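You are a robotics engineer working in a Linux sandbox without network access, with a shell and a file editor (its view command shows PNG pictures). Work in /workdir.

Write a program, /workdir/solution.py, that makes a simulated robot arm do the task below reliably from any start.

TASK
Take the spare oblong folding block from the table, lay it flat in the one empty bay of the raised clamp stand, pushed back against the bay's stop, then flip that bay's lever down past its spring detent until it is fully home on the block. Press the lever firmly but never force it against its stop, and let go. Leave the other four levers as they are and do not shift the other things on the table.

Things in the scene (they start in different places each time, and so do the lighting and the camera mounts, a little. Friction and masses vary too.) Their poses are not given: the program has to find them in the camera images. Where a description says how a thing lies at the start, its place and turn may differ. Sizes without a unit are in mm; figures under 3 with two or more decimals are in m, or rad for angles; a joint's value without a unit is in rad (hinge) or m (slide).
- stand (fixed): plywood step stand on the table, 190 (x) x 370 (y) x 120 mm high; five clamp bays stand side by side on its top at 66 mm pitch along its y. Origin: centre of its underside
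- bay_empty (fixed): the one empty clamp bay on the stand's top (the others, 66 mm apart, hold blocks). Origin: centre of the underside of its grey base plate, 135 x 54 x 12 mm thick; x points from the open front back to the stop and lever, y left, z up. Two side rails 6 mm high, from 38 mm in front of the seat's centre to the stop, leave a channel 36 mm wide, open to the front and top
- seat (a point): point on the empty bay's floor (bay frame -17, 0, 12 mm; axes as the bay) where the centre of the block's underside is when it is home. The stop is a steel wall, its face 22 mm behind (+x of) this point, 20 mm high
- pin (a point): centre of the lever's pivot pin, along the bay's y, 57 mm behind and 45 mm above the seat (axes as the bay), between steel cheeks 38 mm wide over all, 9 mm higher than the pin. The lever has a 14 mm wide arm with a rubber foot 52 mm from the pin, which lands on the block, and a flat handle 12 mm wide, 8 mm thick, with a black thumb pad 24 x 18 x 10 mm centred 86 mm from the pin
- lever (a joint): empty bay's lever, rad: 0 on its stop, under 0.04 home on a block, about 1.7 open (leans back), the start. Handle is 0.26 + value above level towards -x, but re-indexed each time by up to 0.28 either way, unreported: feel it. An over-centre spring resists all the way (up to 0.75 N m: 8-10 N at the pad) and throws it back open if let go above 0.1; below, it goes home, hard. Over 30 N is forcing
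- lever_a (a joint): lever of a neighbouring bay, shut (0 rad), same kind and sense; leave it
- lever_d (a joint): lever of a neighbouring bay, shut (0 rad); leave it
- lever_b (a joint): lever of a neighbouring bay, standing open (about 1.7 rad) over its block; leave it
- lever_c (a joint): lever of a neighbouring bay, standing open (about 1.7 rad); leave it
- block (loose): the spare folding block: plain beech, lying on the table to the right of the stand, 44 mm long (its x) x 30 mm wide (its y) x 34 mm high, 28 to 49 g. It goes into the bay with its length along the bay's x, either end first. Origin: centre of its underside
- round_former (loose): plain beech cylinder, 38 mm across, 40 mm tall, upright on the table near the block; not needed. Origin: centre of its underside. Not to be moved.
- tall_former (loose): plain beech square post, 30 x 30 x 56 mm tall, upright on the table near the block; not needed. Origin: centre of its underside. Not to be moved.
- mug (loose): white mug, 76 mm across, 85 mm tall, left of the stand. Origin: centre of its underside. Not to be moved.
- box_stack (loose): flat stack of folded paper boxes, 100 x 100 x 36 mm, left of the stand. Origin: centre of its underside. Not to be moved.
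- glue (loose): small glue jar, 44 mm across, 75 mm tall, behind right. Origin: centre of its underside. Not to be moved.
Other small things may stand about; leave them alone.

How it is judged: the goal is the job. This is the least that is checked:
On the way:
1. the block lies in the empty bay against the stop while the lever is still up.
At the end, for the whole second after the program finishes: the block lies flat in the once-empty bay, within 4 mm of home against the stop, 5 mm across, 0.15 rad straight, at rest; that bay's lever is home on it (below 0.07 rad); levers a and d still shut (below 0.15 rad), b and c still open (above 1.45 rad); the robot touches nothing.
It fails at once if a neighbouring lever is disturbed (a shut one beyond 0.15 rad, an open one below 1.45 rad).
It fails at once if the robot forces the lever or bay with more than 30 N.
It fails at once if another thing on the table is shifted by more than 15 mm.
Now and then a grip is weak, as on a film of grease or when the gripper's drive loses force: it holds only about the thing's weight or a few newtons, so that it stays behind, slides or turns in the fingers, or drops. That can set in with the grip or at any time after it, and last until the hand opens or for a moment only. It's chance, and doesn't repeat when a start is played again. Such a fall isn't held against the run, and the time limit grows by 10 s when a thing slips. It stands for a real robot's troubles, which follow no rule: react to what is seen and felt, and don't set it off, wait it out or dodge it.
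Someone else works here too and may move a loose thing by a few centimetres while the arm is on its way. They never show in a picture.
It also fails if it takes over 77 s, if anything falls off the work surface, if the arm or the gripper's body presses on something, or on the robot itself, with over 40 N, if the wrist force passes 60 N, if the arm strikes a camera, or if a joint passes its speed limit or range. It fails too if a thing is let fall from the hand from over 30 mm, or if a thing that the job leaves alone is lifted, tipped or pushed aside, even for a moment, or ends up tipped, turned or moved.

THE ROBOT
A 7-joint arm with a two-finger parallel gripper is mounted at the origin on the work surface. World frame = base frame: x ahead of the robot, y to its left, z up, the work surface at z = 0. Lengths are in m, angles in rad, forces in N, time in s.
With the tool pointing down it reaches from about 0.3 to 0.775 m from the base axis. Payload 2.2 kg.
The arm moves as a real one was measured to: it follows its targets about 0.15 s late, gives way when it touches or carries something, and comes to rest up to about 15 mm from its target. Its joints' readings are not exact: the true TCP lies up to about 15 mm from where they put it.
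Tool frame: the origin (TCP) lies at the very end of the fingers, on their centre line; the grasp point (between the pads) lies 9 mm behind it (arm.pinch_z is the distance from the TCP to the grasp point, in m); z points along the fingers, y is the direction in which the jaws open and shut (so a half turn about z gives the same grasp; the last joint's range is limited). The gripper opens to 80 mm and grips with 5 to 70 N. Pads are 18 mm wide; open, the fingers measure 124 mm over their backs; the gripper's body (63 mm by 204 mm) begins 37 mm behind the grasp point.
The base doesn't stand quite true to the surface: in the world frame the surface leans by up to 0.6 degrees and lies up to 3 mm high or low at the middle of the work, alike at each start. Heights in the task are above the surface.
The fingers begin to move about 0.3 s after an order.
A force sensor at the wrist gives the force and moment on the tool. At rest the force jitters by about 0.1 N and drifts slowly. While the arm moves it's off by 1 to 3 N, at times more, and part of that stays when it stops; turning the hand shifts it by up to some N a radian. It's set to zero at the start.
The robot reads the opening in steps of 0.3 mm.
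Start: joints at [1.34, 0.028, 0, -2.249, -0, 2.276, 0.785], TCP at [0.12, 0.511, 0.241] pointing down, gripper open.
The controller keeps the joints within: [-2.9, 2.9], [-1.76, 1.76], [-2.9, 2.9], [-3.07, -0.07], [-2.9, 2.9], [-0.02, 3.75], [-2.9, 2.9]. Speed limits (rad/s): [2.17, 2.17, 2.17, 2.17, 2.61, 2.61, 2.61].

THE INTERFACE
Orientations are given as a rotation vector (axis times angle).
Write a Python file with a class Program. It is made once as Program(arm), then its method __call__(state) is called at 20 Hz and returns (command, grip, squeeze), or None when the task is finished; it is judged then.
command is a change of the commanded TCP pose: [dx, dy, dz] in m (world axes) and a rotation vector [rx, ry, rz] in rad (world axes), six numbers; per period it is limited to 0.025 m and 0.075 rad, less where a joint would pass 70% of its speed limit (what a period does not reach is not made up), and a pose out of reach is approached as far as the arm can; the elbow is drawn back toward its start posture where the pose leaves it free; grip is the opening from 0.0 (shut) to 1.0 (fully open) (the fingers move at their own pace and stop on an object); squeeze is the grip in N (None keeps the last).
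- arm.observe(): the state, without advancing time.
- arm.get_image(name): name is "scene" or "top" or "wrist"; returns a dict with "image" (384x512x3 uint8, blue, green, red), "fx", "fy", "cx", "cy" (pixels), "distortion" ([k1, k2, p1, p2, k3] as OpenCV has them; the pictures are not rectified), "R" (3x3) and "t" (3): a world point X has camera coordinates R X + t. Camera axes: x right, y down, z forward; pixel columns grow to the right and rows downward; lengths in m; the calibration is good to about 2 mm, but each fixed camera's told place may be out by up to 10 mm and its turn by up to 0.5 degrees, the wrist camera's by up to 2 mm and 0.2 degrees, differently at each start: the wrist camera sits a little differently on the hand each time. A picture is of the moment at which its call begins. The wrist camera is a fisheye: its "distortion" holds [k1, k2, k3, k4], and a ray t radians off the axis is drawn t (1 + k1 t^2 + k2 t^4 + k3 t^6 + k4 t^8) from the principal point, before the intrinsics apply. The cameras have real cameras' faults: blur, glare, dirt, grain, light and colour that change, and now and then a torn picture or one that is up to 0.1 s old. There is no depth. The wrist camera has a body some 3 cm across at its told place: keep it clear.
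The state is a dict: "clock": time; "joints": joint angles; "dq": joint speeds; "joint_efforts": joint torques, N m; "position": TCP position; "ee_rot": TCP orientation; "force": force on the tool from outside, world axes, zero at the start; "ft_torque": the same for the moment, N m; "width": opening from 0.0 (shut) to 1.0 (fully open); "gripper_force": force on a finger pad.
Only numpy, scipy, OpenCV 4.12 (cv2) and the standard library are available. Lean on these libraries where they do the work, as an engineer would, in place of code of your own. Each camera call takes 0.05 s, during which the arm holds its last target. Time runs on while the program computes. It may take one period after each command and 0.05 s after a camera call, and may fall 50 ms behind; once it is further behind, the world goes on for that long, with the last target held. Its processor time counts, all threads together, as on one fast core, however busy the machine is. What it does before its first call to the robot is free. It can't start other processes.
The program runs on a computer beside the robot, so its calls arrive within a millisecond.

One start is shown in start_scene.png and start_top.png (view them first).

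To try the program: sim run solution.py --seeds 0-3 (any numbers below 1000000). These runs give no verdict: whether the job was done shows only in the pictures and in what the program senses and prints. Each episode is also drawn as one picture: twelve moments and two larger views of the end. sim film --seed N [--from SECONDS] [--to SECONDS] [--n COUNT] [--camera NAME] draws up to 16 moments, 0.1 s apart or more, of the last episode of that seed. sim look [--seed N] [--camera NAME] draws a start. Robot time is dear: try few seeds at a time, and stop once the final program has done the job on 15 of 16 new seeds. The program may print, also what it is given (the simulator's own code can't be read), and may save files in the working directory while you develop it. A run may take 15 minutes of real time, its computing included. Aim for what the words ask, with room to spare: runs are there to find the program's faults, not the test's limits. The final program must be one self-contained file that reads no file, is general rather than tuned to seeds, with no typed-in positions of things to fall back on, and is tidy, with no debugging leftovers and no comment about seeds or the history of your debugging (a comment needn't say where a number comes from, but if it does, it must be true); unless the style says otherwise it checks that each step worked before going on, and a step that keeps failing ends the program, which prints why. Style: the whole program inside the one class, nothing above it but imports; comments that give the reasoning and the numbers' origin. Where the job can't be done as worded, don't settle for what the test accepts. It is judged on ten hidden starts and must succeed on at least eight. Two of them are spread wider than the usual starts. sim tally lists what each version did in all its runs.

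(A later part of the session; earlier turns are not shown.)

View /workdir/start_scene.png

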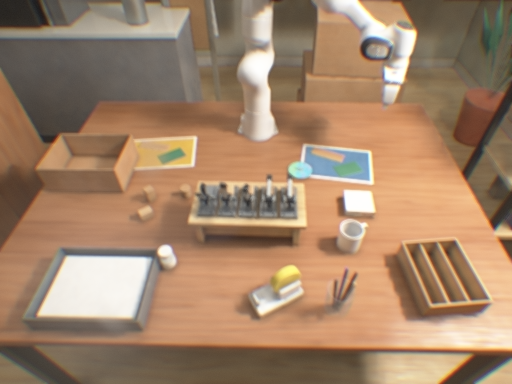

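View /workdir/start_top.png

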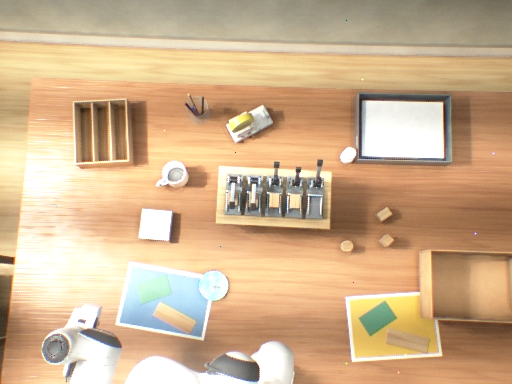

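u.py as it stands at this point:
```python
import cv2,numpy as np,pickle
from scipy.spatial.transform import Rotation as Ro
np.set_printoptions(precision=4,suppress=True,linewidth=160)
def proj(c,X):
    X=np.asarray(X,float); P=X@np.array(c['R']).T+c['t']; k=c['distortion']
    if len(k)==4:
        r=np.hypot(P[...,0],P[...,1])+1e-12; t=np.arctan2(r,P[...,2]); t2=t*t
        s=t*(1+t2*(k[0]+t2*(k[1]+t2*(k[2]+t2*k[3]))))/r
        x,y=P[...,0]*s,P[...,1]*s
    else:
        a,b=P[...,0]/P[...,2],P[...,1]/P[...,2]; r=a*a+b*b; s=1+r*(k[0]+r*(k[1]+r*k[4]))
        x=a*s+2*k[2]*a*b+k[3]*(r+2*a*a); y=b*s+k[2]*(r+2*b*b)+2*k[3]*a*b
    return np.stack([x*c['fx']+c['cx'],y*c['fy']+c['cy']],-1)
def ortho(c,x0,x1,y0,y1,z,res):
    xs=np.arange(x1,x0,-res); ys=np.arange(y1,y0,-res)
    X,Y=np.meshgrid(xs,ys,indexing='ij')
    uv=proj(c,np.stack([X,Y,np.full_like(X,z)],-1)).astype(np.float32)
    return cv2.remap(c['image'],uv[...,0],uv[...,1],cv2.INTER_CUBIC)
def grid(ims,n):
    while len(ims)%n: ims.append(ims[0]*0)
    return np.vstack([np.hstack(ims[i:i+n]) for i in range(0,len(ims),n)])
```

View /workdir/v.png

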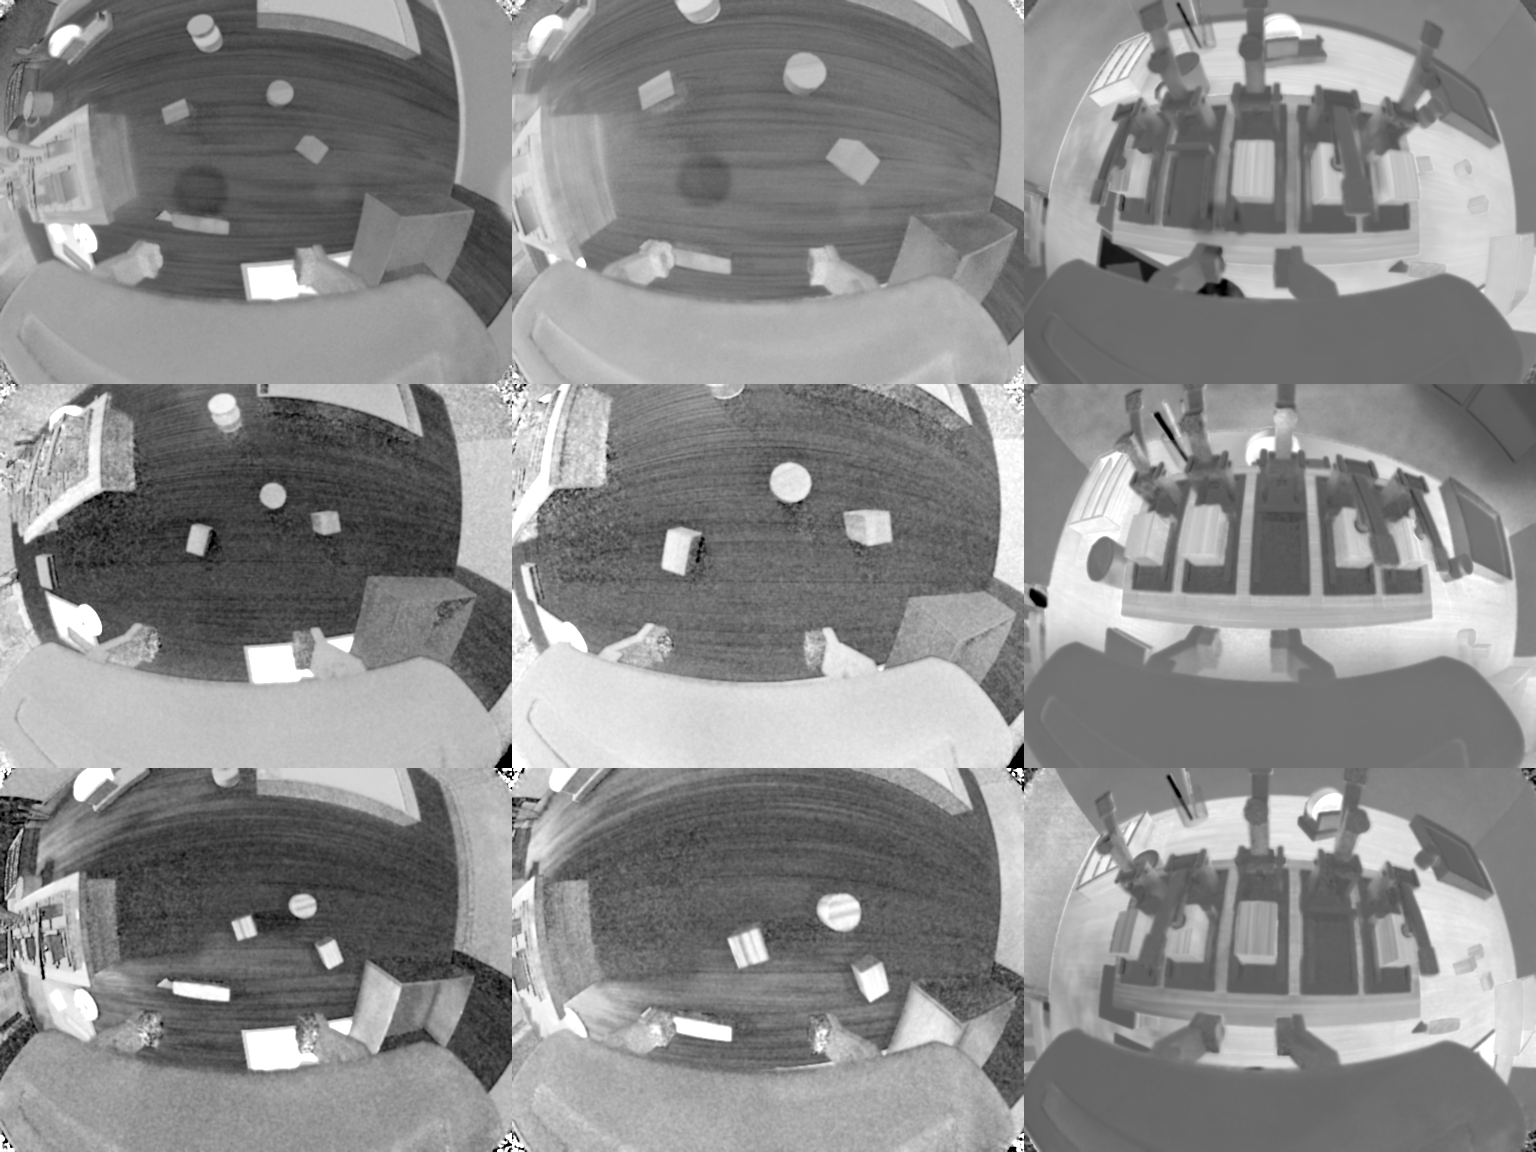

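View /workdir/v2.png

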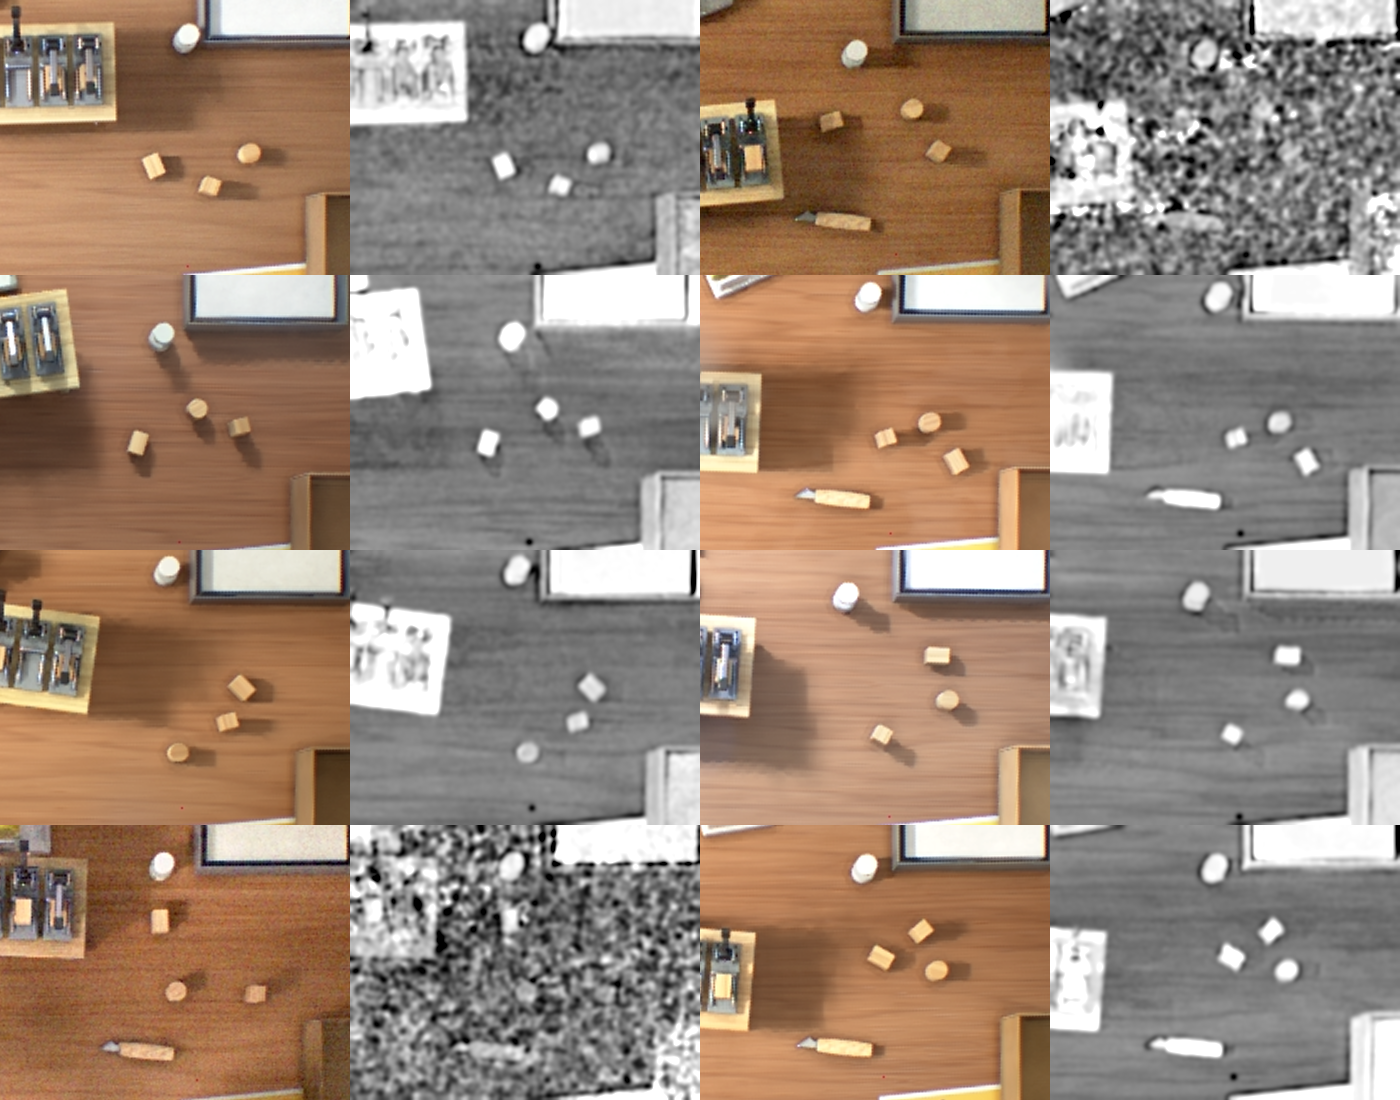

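```bash
cd /workdir; python3 -c "
from u import *
import scipy; print(scipy.__version__)
log,ims,b=pickle.load(open('d/r1_127479.pk','rb'))
for i in ims[1:]: print(i[1]['joints'],i[1]['width'],i[1]['gripper_force'], (-i[0]['R'].T@i[0]['t']-i[1]['position'])@Ro.from_rotvec(i[1]['ee_rot']).as_matrix())
for s,p,r in log[60:145:2]+log[285:345:2]: print(round(s['clock'],2),p*1e3,(s['position']-p)*1e3,(Ro.from_rotvec(s['ee_rot'])*Ro.from_rotvec(r).inv()).as_rotvec(),s['force'].round(1),round(s['width'],3))
"
```

```text
1.16.1
[ 0.5281 -0.8386 -0.1627 -2.837  -0.2855  2.2695  1.232 ] 1.0017391304347827 0.0 [ 0.0672  0.0169 -0.0926]
[ 0.1845 -0.3984  0.0301 -2.9156 -0.5304  3.0317  1.4077] 1.0017391304347827 0.0 [ 0.0672  0.017  -0.0928]
[-0.2956 -0.3113  0.4859 -2.9687 -0.6664  3.251   1.5723] 0.37366459627329196 0.0 [ 0.0672  0.017  -0.0928]
[ 0.4245 -0.1902 -0.1534 -2.2735 -0.0606  2.1282  1.0096] 0.003975155279503106 0.0 [ 0.0672  0.017  -0.0927]
[ 0.282  -0.0568 -0.0248 -2.1935 -0.0432  2.1281  2.5187] 0.003975155279503106 0.0 [ 0.0672  0.017  -0.0928]
[-0.2517  0.0139 -0.3096 -2.2557  0.0018  2.2794  0.2335] 1.0017391304347827 0.0 [ 0.0672  0.017  -0.0928]
[-0.405   0.2328 -0.1529 -2.3064  0.0656  2.5369  0.1875] 1.0017391304347827 0.0 [ 0.0672  0.017  -0.0928]
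3.05 [329.6071 113.5182 332.    ] [ 1.7316  1.0219 -0.9704] [-0.0049  0.0071  0.0231] [-0.1 -0.3  0.1] 1.002
3.15 [329.6071 113.5182 332.    ] [ 1.8668  0.6376 -0.7533] [-0.0075  0.0056  0.022 ] [ 0.1 -0.2  0.1] 1.002
3.25 [329.6071 113.5182 332.    ] [ 2.0083  0.2242 -0.5187] [-0.0103  0.004   0.0207] [-0.2 -0.2  0. ] 1.002
3.35 [330.0105 113.5546 331.5443] [ 1.7278 -0.1802  0.1602] [-0.013   0.0038  0.0194] [ 0.1 -0.3  0.2] 1.002
3.5 [333.0307 113.8272 328.1328] [-1.3135 -0.6231  3.8305] [-0.0151  0.0123  0.0165] [-0.1 -0.1  0.1] 1.002
3.6 [338.5407 114.3244 321.9089] [-6.8845 -1.4407  9.9166] [-0.0179  0.0294  0.0148] [-0.1 -0.1  0.6] 1.002
3.7 [345.9873 114.9964 313.4974] [-14.0345  -2.6363  16.4817] [-0.0198  0.0504  0.0127] [-0.4 -0.5  0.8] 1.002
3.8 [354.8171 115.7933 303.5234] [-19.8577  -2.6874  21.4981] [-0.0139  0.0647  0.0112] [-0.4  0.3  1.3] 1.002
3.9 [364.477 116.665 292.612] [-24.0449  -2.2814  24.0023] [-0.0052  0.076   0.0098] [-0.7  0.3  0.7] 1.002
4.0 [374.4134 117.5617 281.388 ] [-26.0387  -2.6472  25.0302] [-0.0029  0.0814  0.0124] [0.1 0.7 0.1] 1.002
4.1 [384.0733 118.4335 270.4766] [-26.276   -3.4112  25.0676] [-0.0043  0.0818  0.0161] [-0.2 -0.6 -0. ] 1.002
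4.2 [392.9031 119.2303 260.5026] [-25.2625  -3.8336  24.0765] [-0.0067  0.0779  0.0163] [-0.4  0.   0.2] 1.002
4.3 [400.3497 119.9023 252.0911] [-23.0465  -3.7981  21.8314] [-0.0095  0.0702  0.0153] [ 0.3  0.1 -0.2] 1.002
4.4 [405.8597 120.3995 245.8672] [-19.4311  -3.5405  18.0234] [-0.0125  0.0592  0.0138] [-0.7 -0.2 -0.1] 1.002
4.5 [408.8799 120.6721 242.4557] [-15.1907  -3.1883  11.6544] [-0.0138  0.0453  0.0128] [-0.8  0.7  0.8] 1.002
4.6 [409.2833 120.7085 242.    ] [-10.6309  -2.8611   3.5892] [-0.0132  0.0301  0.0122] [-0.  -0.2 -0.3] 1.002
4.7 [409.2833 120.7085 242.    ] [-6.8765 -2.6898 -1.6246] [-0.0126  0.0212  0.0114] [-0.2 -0.5 -0.2] 1.002
4.8 [409.2833 120.7085 242.    ] [-4.3128 -2.4797 -3.1422] [-0.0127  0.0183  0.011 ] [ 0.2 -0.1 -0.5] 1.002
4.9 [409.2833 120.7085 242.    ] [-3.2081 -2.0076 -2.4477] [-0.0129  0.0164  0.0114] [-0.1 -0.2  0.1] 1.002
5.0 [409.2833 120.7085 242.    ] [-2.973  -1.6597 -2.0961] [-0.013   0.0156  0.012 ] [-0.2 -0.1 -0.2] 1.002
5.1 [409.2833 120.7085 242.    ] [-2.9928 -1.5979 -2.1012] [-0.013   0.0156  0.0122] [-0.1 -0.2 -0.1] 1.002
5.2 [409.2833 120.7085 242.    ] [-2.994  -1.5877 -2.0948] [-0.0131  0.0156  0.0122] [-0.2 -0.1 -0.1] 1.002
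5.3 [409.2833 120.7085 242.    ] [-3.0045 -1.5505 -2.0984] [-0.0131  0.0156  0.0123] [-0.2 -0.1 -0. ] 1.002
5.4 [409.1389 120.6955 241.6375] [-2.8708 -1.4878 -1.7289] [-0.0131  0.0156  0.0124] [-0.3 -0.1 -0. ] 1.002
5.55 [408.0732 120.5993 238.9625] [-1.8268 -1.3359  0.9364] [-0.0133  0.0155  0.0126] [-0.3 -0.2 -0. ] 1.002
5.65 [406.171  120.4276 234.1875] [ 0.0742 -1.2035  5.6704] [-0.0139  0.0154  0.0124] [-0.2 -0.1 -0.1] 1.002
5.75 [403.6711 120.202  227.9125] [ 2.4394 -1.0682 11.3675] [-0.0171  0.0145  0.0114] [ 0.1 -0.4  0.4] 1.002
5.85 [400.8127 119.9441 220.7375] [ 4.0483 -0.8167 15.3572] [-0.0201  0.0137  0.0105] [-0.2 -0.5  0.7] 0.922
5.95 [397.8348 119.6753 213.2625] [ 4.2011 -0.7516 16.4694] [-0.0218  0.0141  0.0103] [-0.3 -0.2 -0.1] 0.803
6.05 [394.9764 119.4174 206.0875] [ 3.7978 -0.8145 15.9336] [-0.0226  0.0144  0.0102] [-0.8  0.   0.7] 0.68
6.15 [392.4766 119.1918 199.8125] [ 3.3163 -0.8427 14.4552] [-0.0232  0.0139  0.0099] [-0.3  0.4 -0.1] 0.557
6.25 [390.5743 119.0201 195.0375] [ 2.6591 -0.8512 11.9309] [-0.0235  0.0131  0.0096] [-0.3 -0.7  0.1] 0.433
6.35 [389.5087 118.924  192.3625] [ 1.6567 -0.9711  8.1371] [-0.0234  0.0126  0.0091] [-0.3  0.7 -0.1] 0.382
6.45 [389.3643 118.9109 192.    ] [ 0.4113 -1.3359  3.4386] [-0.0233  0.0121  0.0086] [-0.1 -0.1  0. ] 0.378
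6.55 [389.3643 118.9109 192.    ] [-0.0947 -1.8896  0.4723] [-0.0234  0.0115  0.0082] [-0.1 -0.2 -0.4] 0.374
6.65 [389.3643 118.9109 192.    ] [ 0.1458 -2.3465 -0.2567] [-0.0237  0.0104  0.0079] [-0.2 -0.3 -0.3] 0.374
6.75 [389.3643 118.9109 192.    ] [ 0.2041 -2.2568 -0.2616] [-0.0236  0.0099  0.0082] [-0.1 -0.1  0. ] 0.374
6.85 [389.3643 118.9109 192.    ] [ 0.1607 -2.0855 -0.2688] [-0.0235  0.0098  0.0084] [-0.1 -0.2  0.1] 0.374
6.95 [389.3643 118.9109 192.    ] [ 0.1515 -2.0709 -0.2764] [-0.0234  0.0098  0.0084] [-0.1 -0.1 -0.1] 0.374
7.05 [389.3643 118.9109 192.    ] [ 0.1587 -2.0719 -0.2698] [-0.0234  0.0098  0.0084] [-0.2 -0.2  0. ] 0.374
7.15 [389.3643 118.9109 192.    ] [ 0.1561 -2.0719 -0.2715] [-0.0234  0.0098  0.0084] [-0.2 -0.1  0.1] 0.374
7.25 [389.6564 118.9373 192.4563] [-0.1384 -2.0937 -0.7315] [-0.0233  0.0081  0.0084] [-0.2 -0.1 -0.1] 0.374
7.4 [391.8741 119.1374 195.92  ] [-2.3486 -2.3051 -4.187 ] [-0.022  -0.0055  0.0085] [-0.2 -0.2  0.1] 0.374
14.55 [ 450. -280.  250.] [-7.1464 -0.0508 -4.08  ] [-0.0086 -0.0067 -0.0154] [-0.4 -0.1 -0.3] 1.002
14.65 [ 450. -280.  250.] [-6.1583  1.313  -3.9935] [-0.0086 -0.007  -0.012 ] [0.  0.2 0.2] 1.002
14.75 [ 450. -280.  250.] [-6.0982  1.356  -3.9855] [-0.0085 -0.0071 -0.0111] [ 0.  -0.1  0.1] 1.002
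14.85 [ 450. -280.  250.] [-6.4171  0.8444 -4.0123] [-0.0083 -0.0071 -0.0111] [-0.3 -0.2 -0.1] 1.002
14.95 [ 450. -280.  250.] [-6.5596  0.6132 -4.0362] [-0.0082 -0.0072 -0.0111] [-0.3 -0.1  0. ] 1.002
15.05 [ 450. -280.  250.] [-6.4775  0.7182 -4.041 ] [-0.0081 -0.0072 -0.0109] [-0.2 -0.1  0. ] 1.002
15.2 [ 450.   -280.    246.92] [-6.3621  0.867  -0.9737] [-0.0079 -0.0074 -0.0106] [-0.3  0.  -0. ] 1.002
15.3 [ 450.   -280.    238.56] [-6.4037  0.8107  7.3552] [-0.0078 -0.0074 -0.0107] [-0.3 -0.   0.2] 1.002
15.4 [ 450.   -280.    226.24] [-6.6198  0.8039 18.4086] [-0.007  -0.0051 -0.0106] [-0.4 -0.1  1. ] 1.002
15.5 [ 450.   -280.    211.28] [-6.3774  0.5966 27.6971] [-0.0058 -0.0018 -0.0104] [-0.4  0.1  1.2] 1.002
15.6 [ 450. -280.  195.] [-6.2749  0.6139 31.7041] [-0.0046  0.0009 -0.01  ] [-0.6 -0.6  1.2] 1.002
15.7 [ 450.   -280.    178.72] [-6.4766  0.7754 31.2699] [-0.0039  0.0037 -0.0096] [-0.1  0.2  1. ] 1.002
15.8 [ 450.   -280.    163.76] [-6.5209  0.8356 28.399 ] [-0.0037  0.0055 -0.0091] [0.1 0.6 1. ] 1.002
15.9 [ 450.   -280.    151.44] [-6.3638  0.7501 23.7286] [-0.0037  0.0064 -0.0088] [0.4 0.5 0. ] 1.002
16.0 [ 450.   -280.    143.08] [-6.1293  0.5585 16.8795] [-0.0037  0.0066 -0.0085] [-0.3 -0.8 -0.4] 1.002
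16.1 [ 450. -280.  140.] [-5.7527  0.248   7.4138] [-0.0039  0.0066 -0.0082] [-0.7  0.4 -0.4] 1.002
16.2 [ 450. -280.  140.] [-5.2647 -0.1694 -1.4293] [-0.0044  0.0063 -0.0081] [-0.1 -0.5 -0.9] 1.002
16.3 [ 450. -280.  140.] [-4.928  -0.4755 -5.4789] [-0.005   0.0055 -0.0081] [ 0.1 -0.  -0.5] 1.002
16.4 [ 450. -280.  140.] [-4.5283 -0.6528 -5.6895] [-0.0049  0.0032 -0.0085] [ 0.  -0.2 -0.2] 1.002
16.5 [ 450. -280.  140.] [-4.3476 -0.6954 -5.7406] [-0.0041  0.0018 -0.0089] [-0.  -0.2  0.1] 1.002
16.6 [ 450. -280.  140.] [-4.2233 -0.6168 -5.8242] [-0.0031  0.0008 -0.0092] [-0.2 -0.2  0. ] 1.002
16.7 [ 450. -280.  140.] [-4.1129 -0.4671 -5.9406] [-0.0019  0.0001 -0.0093] [-0.3 -0.1  0.1] 1.002
16.8 [ 450. -280.  140.] [-4.0092 -0.3534 -6.0297] [-0.0009 -0.0007 -0.0095] [-0.3 -0.2 -0. ] 1.002
16.9 [ 450. -280.  140.] [-3.9204 -0.2564 -6.1142] [ 0.0002 -0.0015 -0.0098] [-0.3 -0.3  0.3] 1.002
17.05 [ 452. -280.  140.] [-5.7995 -0.1131 -6.2374] [ 0.0017 -0.0025 -0.0101] [-0.2 -0.2 -0. ] 1.002
17.15 [ 452. -280.  140.] [-5.64   -0.0197 -6.2505] [ 0.0022 -0.0033 -0.0101] [-0.5 -0.2 -0.1] 1.002
17.25 [ 452. -280.  140.] [-4.9545  0.5207 -6.1427] [ 0.0027 -0.0046 -0.009 ] [-0.1 -0.  -0.1] 1.002
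17.35 [ 452. -280.  140.] [-4.4596  0.9328 -6.0457] [ 0.0034 -0.0054 -0.0082] [-0.2  0.2  0. ] 1.002
17.45 [ 452. -280.  140.] [-4.4015  0.9625 -6.08  ] [ 0.0043 -0.006  -0.0085] [-0.2 -0.1 -0.1] 1.002
17.55 [ 454. -280.  140.] [-6.4494  0.8801 -6.1353] [ 0.0051 -0.0065 -0.0091] [-0.2 -0.1 -0. ] 1.002
```

```bash
cd /workdir; head -39 p1.py > p2.py; cat >> p2.py <<'E'
class Program:
    def __init__(s, arm):
        s.arm=arm; s.g=s.run(); s.grip=1.; s.log=[]; s.ims=[]; s.hist=[]
    def __call__(s, st):
        s.st=st
        c=next(s.g,None)
        if c is None:
            pickle.dump((s.log,s.ims,s.b),open('/workdir/d/r2_%d.pk'%(s.b[1]*1e3+s.b[2]*1e6),'wb')); return None
        s.log.append((st,s.p.copy(),s.R.as_rotvec()))
        s.hist.append((s.p.copy(),s.R))
        h=[s.hist[max(0,len(s.hist)-k)] for k in (4,5,6)]
        e=np.mean([np.r_[p-st['position'],(R*Ro.from_rotvec(st['ee_rot']).inv()).as_rotvec()] for p,R in h],0)
        return c+.15*e,s.grip,20
    def move(s,p,R,T,wait=.5):
        p0,R0=s.p.copy(),s.R; dr=(R*R0.inv()).as_rotvec(); n=int(T*20); last=0
        for i in range(1,n+1):
            u=i/n; u=u*u*(3-2*u); c=np.r_[(p-p0),dr]*(u-last); last=u
            s.p=s.p+c[:3]; s.R=Ro.from_rotvec(c[3:])*s.R
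            yield c
        for i in range(int(wait*20)): yield np.zeros(6)
    def snap(s): s.ims.append((s.arm.get_image('wrist'),s.arm.observe()))
    def run(s):
        s.p=s.st['position'].copy(); s.R=Ro.from_rotvec(s.st['ee_rot'])
        s.top=s.arm.get_image('top'); s.ims.append((s.top,s.st)); s.b=b=find_stand(s.top); print(b)
        B=Ro.from_euler('z',b[3]); o=np.array([b[1],b[2],.132])
        W=lambda *v:o+B.apply(v)
        yield from s.move(W(-.07,0,.12),tool(b[3],.5),2.5); s.snap()
        yield from s.move(np.array([.40,b[2]-.4,.26]),tool(0),1.8); s.snap()
        yield from s.move(np.array([.49,b[2]-.4,.26]),tool(0),.6); s.snap()
        yield from s.move(np.array([.42,-.28,.13]),tool(0,.5),1.2,1.5); s.snap()
        yield from s.move(s.p+[.003,-.003,0],s.R,.2,1.5); s.snap()
E
python3 p2.py; sim run p2.py --seeds 2-7
```

```text
seed 2: ran (12.4 s)
  peaks (forces smoothed over 0.04 s; joint_speed as a share of its limit): {'wrist_N': 1.46, 'joint_speed': 0.7}
  printed:
    (138.73719787597656, 0.4789999999999999, 0.12700000000000006, np.float64(0.09000000000000064))
seed 3: ran (12.4 s)
  peaks (forces smoothed over 0.04 s; joint_speed as a share of its limit): {'wrist_N': 1.48, 'joint_speed': 0.7}; upsets: ['block was moved 25 mm at 3.8 s']
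  printed:
    (124.33346557617188, 0.641, 0.061000000000000054, np.float64(0.030000000000000582))
seed 4: ran (12.4 s)
  peaks (forces smoothed over 0.04 s; joint_speed as a share of its limit): {'wrist_N': 1.43, 'joint_speed': 0.7}
  printed:
    (137.4733428955078, 0.584, 0.10000000000000003, np.float64(-0.11999999999999955))
seed 5: ran (12.4 s)
  peaks (forces smoothed over 0.04 s; joint_speed as a share of its limit): {'wrist_N': 1.36, 'joint_speed': 0.7}
  printed:
    (113.28660583496094, 0.569, 0.18100000000000005, np.float64(-0.0599999999999995))
seed 6: ran (12.4 s)
  peaks (forces smoothed over 0.04 s; joint_speed as a share of its limit): {'wrist_N': 1.38, 'joint_speed': 0.7}
  printed:
    (110.263427734375, 0.6319999999999999, 0.11800000000000005, np.float64(-0.02999999999999947))
seed 7: ran (12.4 s)
  peaks (forces smoothed over 0.04 s; joint_speed as a share of its limit): {'wrist_N': 1.6, 'joint_speed': 0.7}
  printed:
    (125.19184112548828, 0.49399999999999994, 0.18100000000000005, np.float64(-0.0599999999999995))
seed 2 drawn, picture: /workdir/pics/film_20_2.png
seed 3 drawn, picture: /workdir/pics/film_20_3.png
seed 4 drawn, picture: /workdir/pics/film_20_4.png
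seed 5 drawn, picture: /workdir/pics/film_20_5.png
seed 6 drawn, picture: /workdir/pics/film_20_6.png
seed 7 drawn, picture: /workdir/pics/film_20_7.png
6 run
```

```bash
cd /workdir; cat > t3.py <<'E'
from u import *
import glob,time
def stereo(a,b):
    C=[-c['R'].T@c['t'] for c in (a,b)]
    x=C[1]-C[0]; base=np.linalg.norm(x); x/=base
    z=np.array([0,0,-1.]); z-=x*(x@z); z/=np.linalg.norm(z); V=np.array([x,np.cross(z,x),z])
    f=230.; W,H=440,460; P=np.array([[f,0,W/2-20],[0,f,H/2],[0,0,1]])
    o=[];ms=[]
    for c in (a,b):
        K=np.array([[c['fx'],0,c['cx']],[0,c['fy'],c['cy']],[0,0,1]])
        m=cv2.fisheye.initUndistortRectifyMap(K,c['distortion'],V@c['R'].T,P,(W,H),cv2.CV_32FC1)
        o.append(cv2.remap(cv2.GaussianBlur(c['image'],(0,0),.7),*m,cv2.INTER_LINEAR))
        ms.append((m[1]<236)&(m[1]>2)&(m[0]>2)&(m[0]<510))
    d0=int(f*base/(C[0][2]+.03))
    sg=cv2.StereoSGBM_create(d0,48,5,P1=600,P2=4000,disp12MaxDiff=1,uniquenessRatio=10,speckleWindowSize=60,speckleRange=1,mode=cv2.STEREO_SGBM_MODE_HH4)
    d=sg.compute(*o)/16.
    v,u=np.mgrid[:H,:W]
    ok=(d>=d0)&ms[0]&ms[1][v,np.clip(u-d,0,W-1).astype(int)]
    Z=f*base/np.maximum(d,1)
    X=np.stack([(u-P[0,2])/f*Z,(v-P[1,2])/f*Z,Z],-1)@V+C[0]
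    return o[0],X,ok
o=[]
for f in sorted(glob.glob('d/r2*')):
  log,ims,b=pickle.load(open(f,'rb'))
  t=time.process_time(); im,X,ok=stereo(ims[2][0],ims[3][0]); print(f,time.process_time()-t,np.median(X[ok][:,2]))
  h=cv2.applyColorMap(np.clip((X[...,2]+.02)/.15*255,0,255).astype(np.uint8),cv2.COLORMAP_TURBO); h[~ok]=0
  o+=[im,h]
cv2.imwrite('v.png',grid(o,4))
for s,p,r in log[40:64:2]+log[80:230:3]: print(round(s['clock'],2),p*1e3,(s['position']-p)*1e3,(Ro.from_rotvec(s['ee_rot'])*Ro.from_rotvec(r).inv()).as_rotvec(),s['force'].round(1))
E
python3 t3.py
```

View /workdir/v.png

```text
d/r2_100584.pk 0.17074302600000002 0.0037093462185588955
d/r2_118632.pk 0.08683861300000006 0.006822980825026248
d/r2_127479.pk 0.09082838000000004 0.005007315592046646
d/r2_181494.pk 0.07823767900000012 0.004599051473346272
d/r2_181569.pk 0.07655724899999994 0.0041680626214290195
d/r2_61641.pk 0.07513655799999985 0.006926383865132113
2.05 [532.4587  97.5726 250.9379] [-44.5717  36.6285   1.8117] [-0.0333  0.0227  0.1086] [-1.3 -0.   0. ]
2.15 [546.9902  83.0036 251.338 ] [-36.2485  32.9469   0.0683] [-0.0336  0.0226  0.0908] [-0.6 -0.2  0.5]
2.25 [558.4048  71.5596 251.6523] [-27.3986  28.764   -2.0454] [-0.0263  0.0227  0.0639] [ 0.9 -0.2  0.4]
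2.35 [566.356   63.5879 251.8713] [-18.4214  23.7753  -3.8568] [-0.0149  0.0211  0.0332] [ 0.8  0.4 -0.3]
2.45 [570.4976  59.4356 251.9853] [-9.3635 16.9667 -4.8224] [-0.0048  0.0166  0.0083] [ 0.  -0.8  0.2]
2.55 [571.0315  58.9003 252.    ] [-0.7859  8.2728 -4.7969] [ 0.0024  0.0099 -0.0119] [-0.  -0.8 -0. ]
2.65 [571.0315  58.9003 252.    ] [ 3.7744  2.5321 -4.1352] [ 0.0056  0.0051 -0.0201] [ 0.8 -0.6 -0.8]
2.75 [571.0315  58.9003 252.    ] [ 4.646   1.4566 -3.4616] [ 0.0066  0.0029 -0.0179] [-0.  -0.5 -0.2]
2.85 [571.0315  58.9003 252.    ] [ 4.7655  2.3434 -3.2673] [ 0.0059  0.0018 -0.0122] [ 0.2 -0.2 -0.1]
2.95 [571.0315  58.9003 252.    ] [ 4.842   2.655  -3.0684] [ 0.004   0.0011 -0.0072] [-0.2 -0.1 -0.3]
3.05 [570.6429  57.9963 252.0182] [ 5.4122  2.934  -2.2703] [ 0.0023 -0.0015 -0.0037] [-0.2 -0.3 -0.3]
3.2 [567.6663  51.0713 252.1574] [ 8.773   8.5822 -0.2292] [ 0.0015 -0.0138 -0.0005] [ 0.1 -0.2 -0.1]
4.1 [ 464.3348 -189.3268  256.9907] [21.0282 62.1833  1.1731] [-0.0008 -0.0818 -0.001 ] [ 0.3 -0.2  0.3]
4.25 [ 444.3415 -235.8407  257.9259] [16.322  64.0355 -0.1452] [ 0.0083 -0.0838  0.0006] [ 0.5 -1.2 -0.7]
4.4 [ 426.7237 -276.8281  258.75  ] [14.1396 61.9052  2.9328] [ 0.0163 -0.0875  0.0014] [ 0.2 -0.2  0.2]
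4.55 [ 412.669  -309.5259  259.4074] [12.9711 53.1225  5.1634] [ 0.017  -0.0816  0.0009] [-0.4  0.7  0.5]
4.7 [ 403.3652 -331.1709  259.8426] [11.6801 38.0498  2.8255] [ 0.0108 -0.0584  0.0003] [ 0.2 -0.4  0.8]
4.85 [ 400. -339.  260.] [ 8.568  17.442  -1.8784] [ 0.004  -0.0219 -0.0002] [-0.3 -0.  -1.5]
5.0 [ 400. -339.  260.] [ 5.4805  0.8773 -5.3241] [ 0.0002  0.0095 -0.0002] [-0.2 -1.4 -0.6]
5.15 [ 400. -339.  260.] [ 6.0807 -1.3413 -5.5745] [-0.0004  0.0203  0.0033] [ 0.   0.1 -0. ]
5.3 [ 400. -339.  260.] [ 5.9298 -1.817  -4.8078] [-0.0012  0.0212  0.0047] [ 0.2  0.  -0.6]
5.5 [ 406.6667 -339.      260.    ] [-2.92   -3.9402 -0.9543] [-0.0006  0.0157 -0.0003] [-0.2 -0.4 -0.4]
5.65 [ 433.8542 -339.      260.    ] [-29.7539  -3.3969   2.0153] [-0.0007  0.0106  0.0008] [-0.5 -0.9  0.4]
5.8 [ 466.6667 -339.      260.    ] [-51.3935   4.1257   4.6053] [-0.004   0.0047  0.0227] [-1.8 -0.1 -0.9]
5.95 [ 488.2292 -339.      260.    ] [-42.7428   9.4437   9.5396] [-0.0117 -0.0151  0.0385] [-0.3  0.6  0.7]
6.1 [ 490. -339.  260.] [-11.7954   6.1904   5.2807] [-0.0181 -0.0189  0.0322] [ 1.3 -0.2  0.5]
6.25 [ 490. -339.  260.] [ 2.9977 -2.2602 -6.1945] [-0.0129  0.0015  0.0167] [ 0.5  0.3 -0.6]
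6.4 [ 490. -339.  260.] [ 4.1429 -8.6157 -9.7649] [-0.0032  0.0144  0.002 ] [ 0.4 -0.4 -1.3]
6.55 [ 489.6455 -338.7012  259.3417] [ 4.8052 -8.7466 -4.8688] [ 0.0035  0.017  -0.0052] [-0.2 -0.5 -0.3]
6.75 [ 484.8148 -334.6296  250.3704] [11.0108 -8.5474  9.7658] [ 0.0088  0.0459 -0.0064] [ 0.8 -0.1  0.7]
6.9 [ 475.6091 -326.8705  233.274 ] [ 14.351  -11.2935  22.8622] [ 0.0212  0.1134 -0.0083] [ 0.6 -0.3  0.2]
7.05 [ 463.669  -316.8067  211.0995] [ 17.0894 -14.0098  28.032 ] [ 0.0282  0.1573 -0.0231] [ 1.2 -0.4  0.7]
7.2 [ 450.6351 -305.821   186.8938] [ 18.6488 -13.9575  26.9534] [ 0.0313  0.16   -0.0195] [ 0.2 -0.8 -0.4]
7.35 [ 438.1481 -295.2963  163.7037] [ 17.0677 -10.4006  25.3916] [ 0.0318  0.1314 -0.0066] [-0.4 -0.1 -0.2]
7.5 [ 427.8487 -286.6153  144.5761] [12.7423 -7.334  26.2118] [0.0219 0.1015 0.0021] [ 0.3  0.1 -0.5]
7.65 [ 421.3773 -281.1609  132.5579] [ 9.3608 -5.8294 27.3847] [0.0101 0.0723 0.0046] [-0.5 -0.6 -0.3]
7.8 [ 420. -280.  130.] [ 2.7999 -1.0461 21.4592] [0.0028 0.0206 0.0061] [-1.  -1.1  0.2]
7.95 [ 420. -280.  130.] [-2.9271  1.7281 11.7482] [-0.0033 -0.0063  0.0089] [-0.9  0.1 -0.1]
8.1 [ 420. -280.  130.] [-3.2075  2.1151  5.4961] [-0.0042 -0.0088  0.0068] [-0.3 -0.2 -0.2]
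8.25 [ 420. -280.  130.] [-0.1275  1.1415  2.0018] [-0.0041 -0.0074  0.0034] [-0.3  0.1 -0.3]
8.4 [ 420. -280.  130.] [ 1.4644 -0.2896 -0.5673] [-0.0045 -0.0044  0.0021] [-0.1 -0.7 -0. ]
8.55 [ 420. -280.  130.] [ 1.5212 -1.2027 -1.5917] [-0.0039 -0.0033  0.0004] [-0.  -0.3 -0.4]
8.7 [ 420. -280.  130.] [ 1.3589 -1.4532 -1.5987] [-0.0034 -0.0036 -0.0004] [-0.2 -0.1 -0.3]
8.85 [ 420. -280.  130.] [ 1.4436 -1.3368 -1.6038] [-0.0031 -0.0038 -0.0003] [-0.1 -0.2 -0.3]
9.0 [ 420. -280.  130.] [ 1.527  -1.2068 -1.6059] [-0.0029 -0.004  -0.0002] [ 0.  -0.1 -0.2]
9.15 [ 420. -280.  130.] [ 1.5605 -1.3372 -1.5547] [-0.004  -0.0034  0.0024] [-0.  -0.2 -0.2]
9.3 [ 420.4687 -280.4688  130.    ] [ 1.043  -1.237  -1.4737] [-0.006  -0.0022  0.0066] [-0.3 -0.2  0. ]
9.5 [ 423. -283.  130.] [-1.301   1.1796 -1.3634] [-0.0053 -0.0004  0.007 ] [-0.2 -0.2 -0. ]
9.65 [ 423. -283.  130.] [-1.2238  0.6174 -1.1557] [-0.0038  0.0027  0.0051] [-0.2 -0.3 -0.2]
9.8 [ 423. -283.  130.] [-1.1419  0.4351 -1.0511] [-0.0017  0.0038  0.0021] [-0.2 -0.2 -0.1]
9.95 [ 423. -283.  130.] [-0.9232  0.506  -0.7436] [-0.0004  0.0031  0.0002] [-0.1 -0.2 -0. ]
10.1 [ 423. -283.  130.] [-0.7287  0.4278 -0.2303] [-0.0001  0.002  -0.0006] [ 0.  -0.  -0.2]
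10.25 [ 423. -283.  130.] [-0.5671  0.273   0.1394] [-0.      0.001  -0.0009] [-0.1 -0.3 -0.2]
10.4 [ 423. -283.  130.] [-0.3317  0.1749  0.3272] [ 0.0002  0.0003 -0.0011] [-0.2 -0.2 -0.3]
10.55 [ 423. -283.  130.] [-0.172   0.1604  0.4303] [ 0.0004 -0.0003 -0.0011] [-0.2 -0.1 -0.2]
10.7 [ 423. -283.  130.] [-0.1018  0.1988  0.4556] [ 0.0008 -0.0006 -0.0012] [-0.1 -0.2 -0.1]
10.85 [ 423. -283.  130.] [-0.0745  0.2327  0.4579] [ 0.0011 -0.0008 -0.0013] [-0.1 -0.2 -0.3]
11.0 [ 423. -283.  130.] [-0.059   0.2537  0.4579] [ 0.0015 -0.001  -0.0013] [-0.1 -0.2 -0.2]
```

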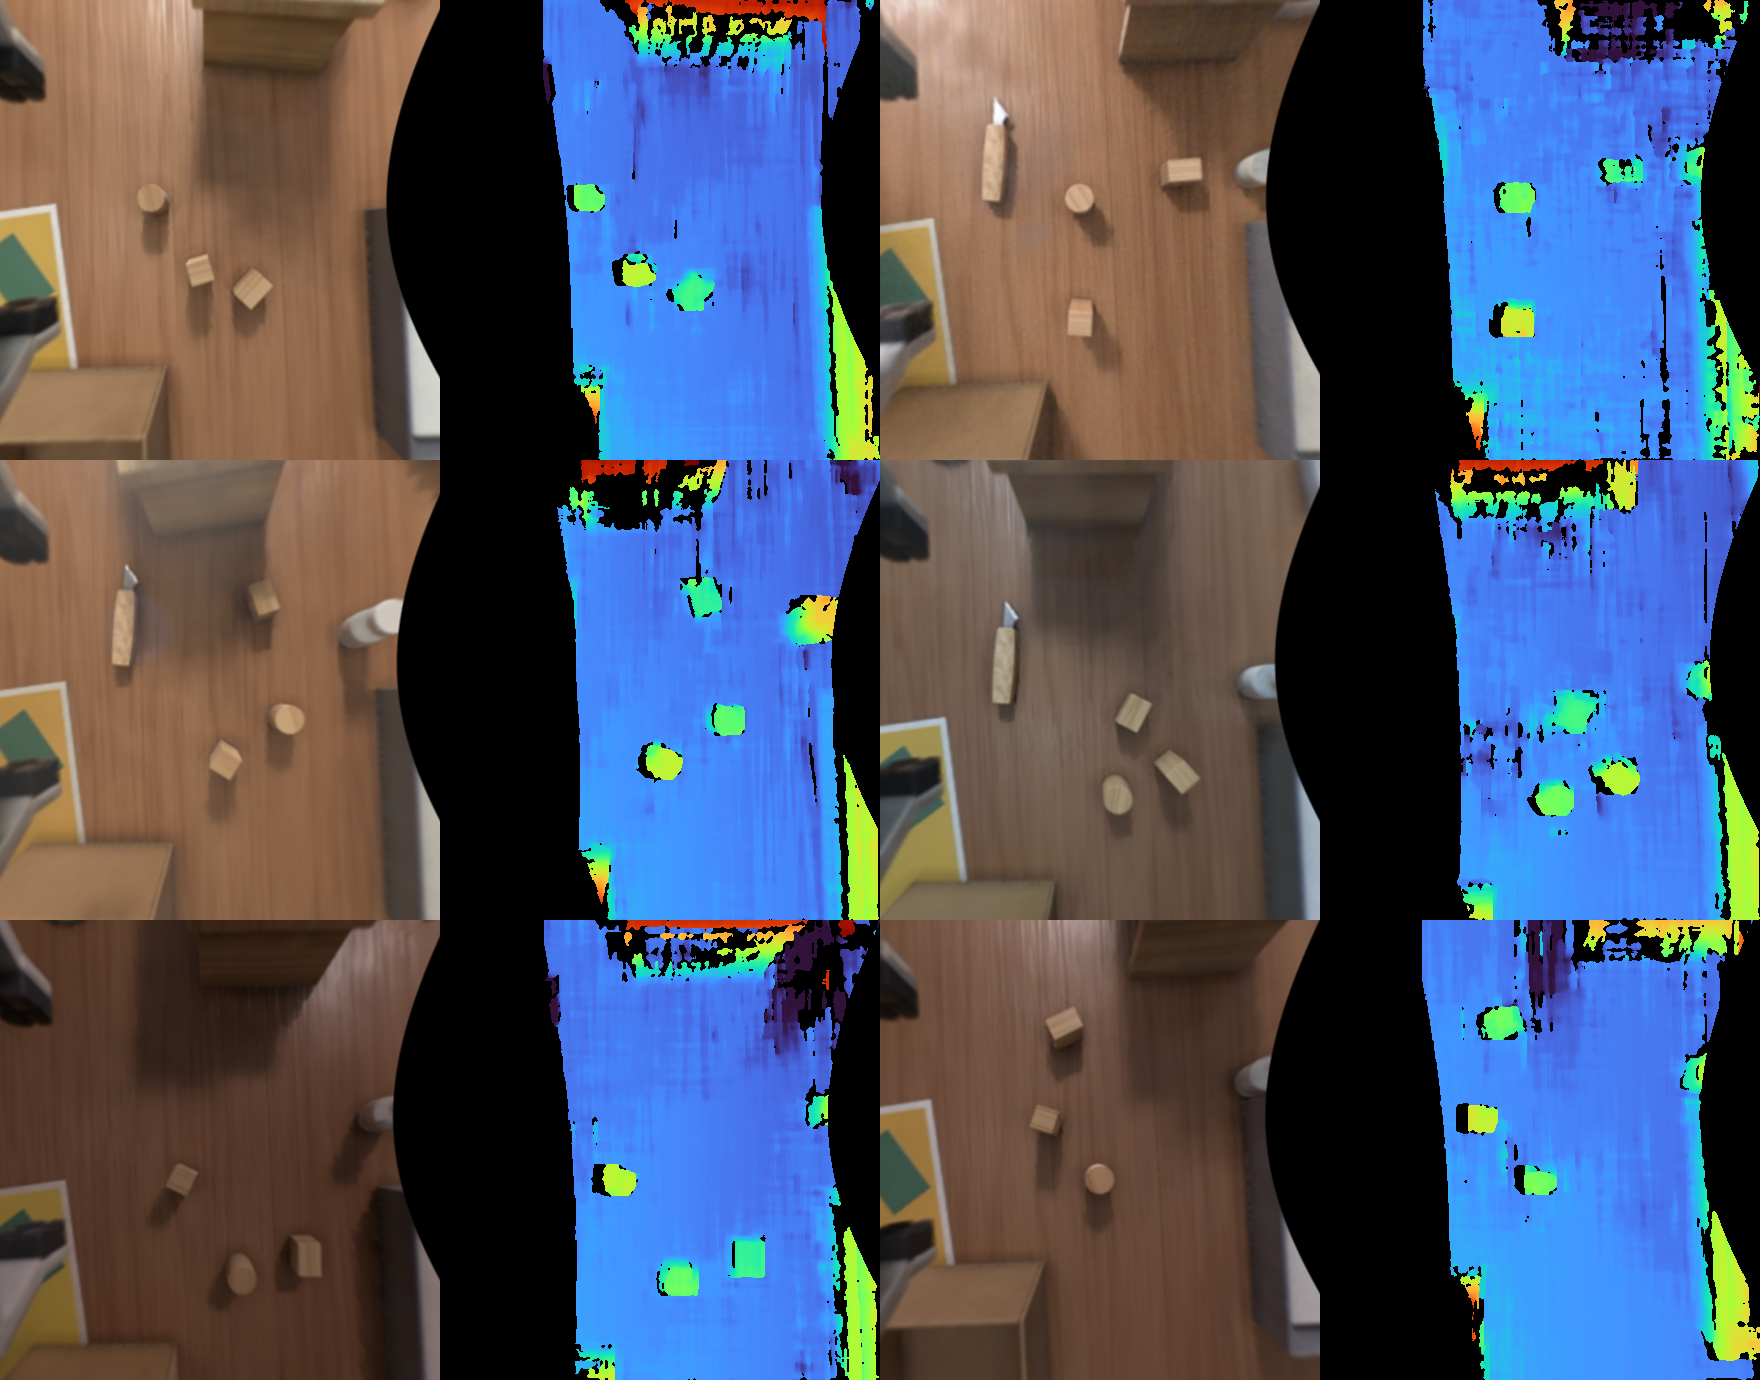

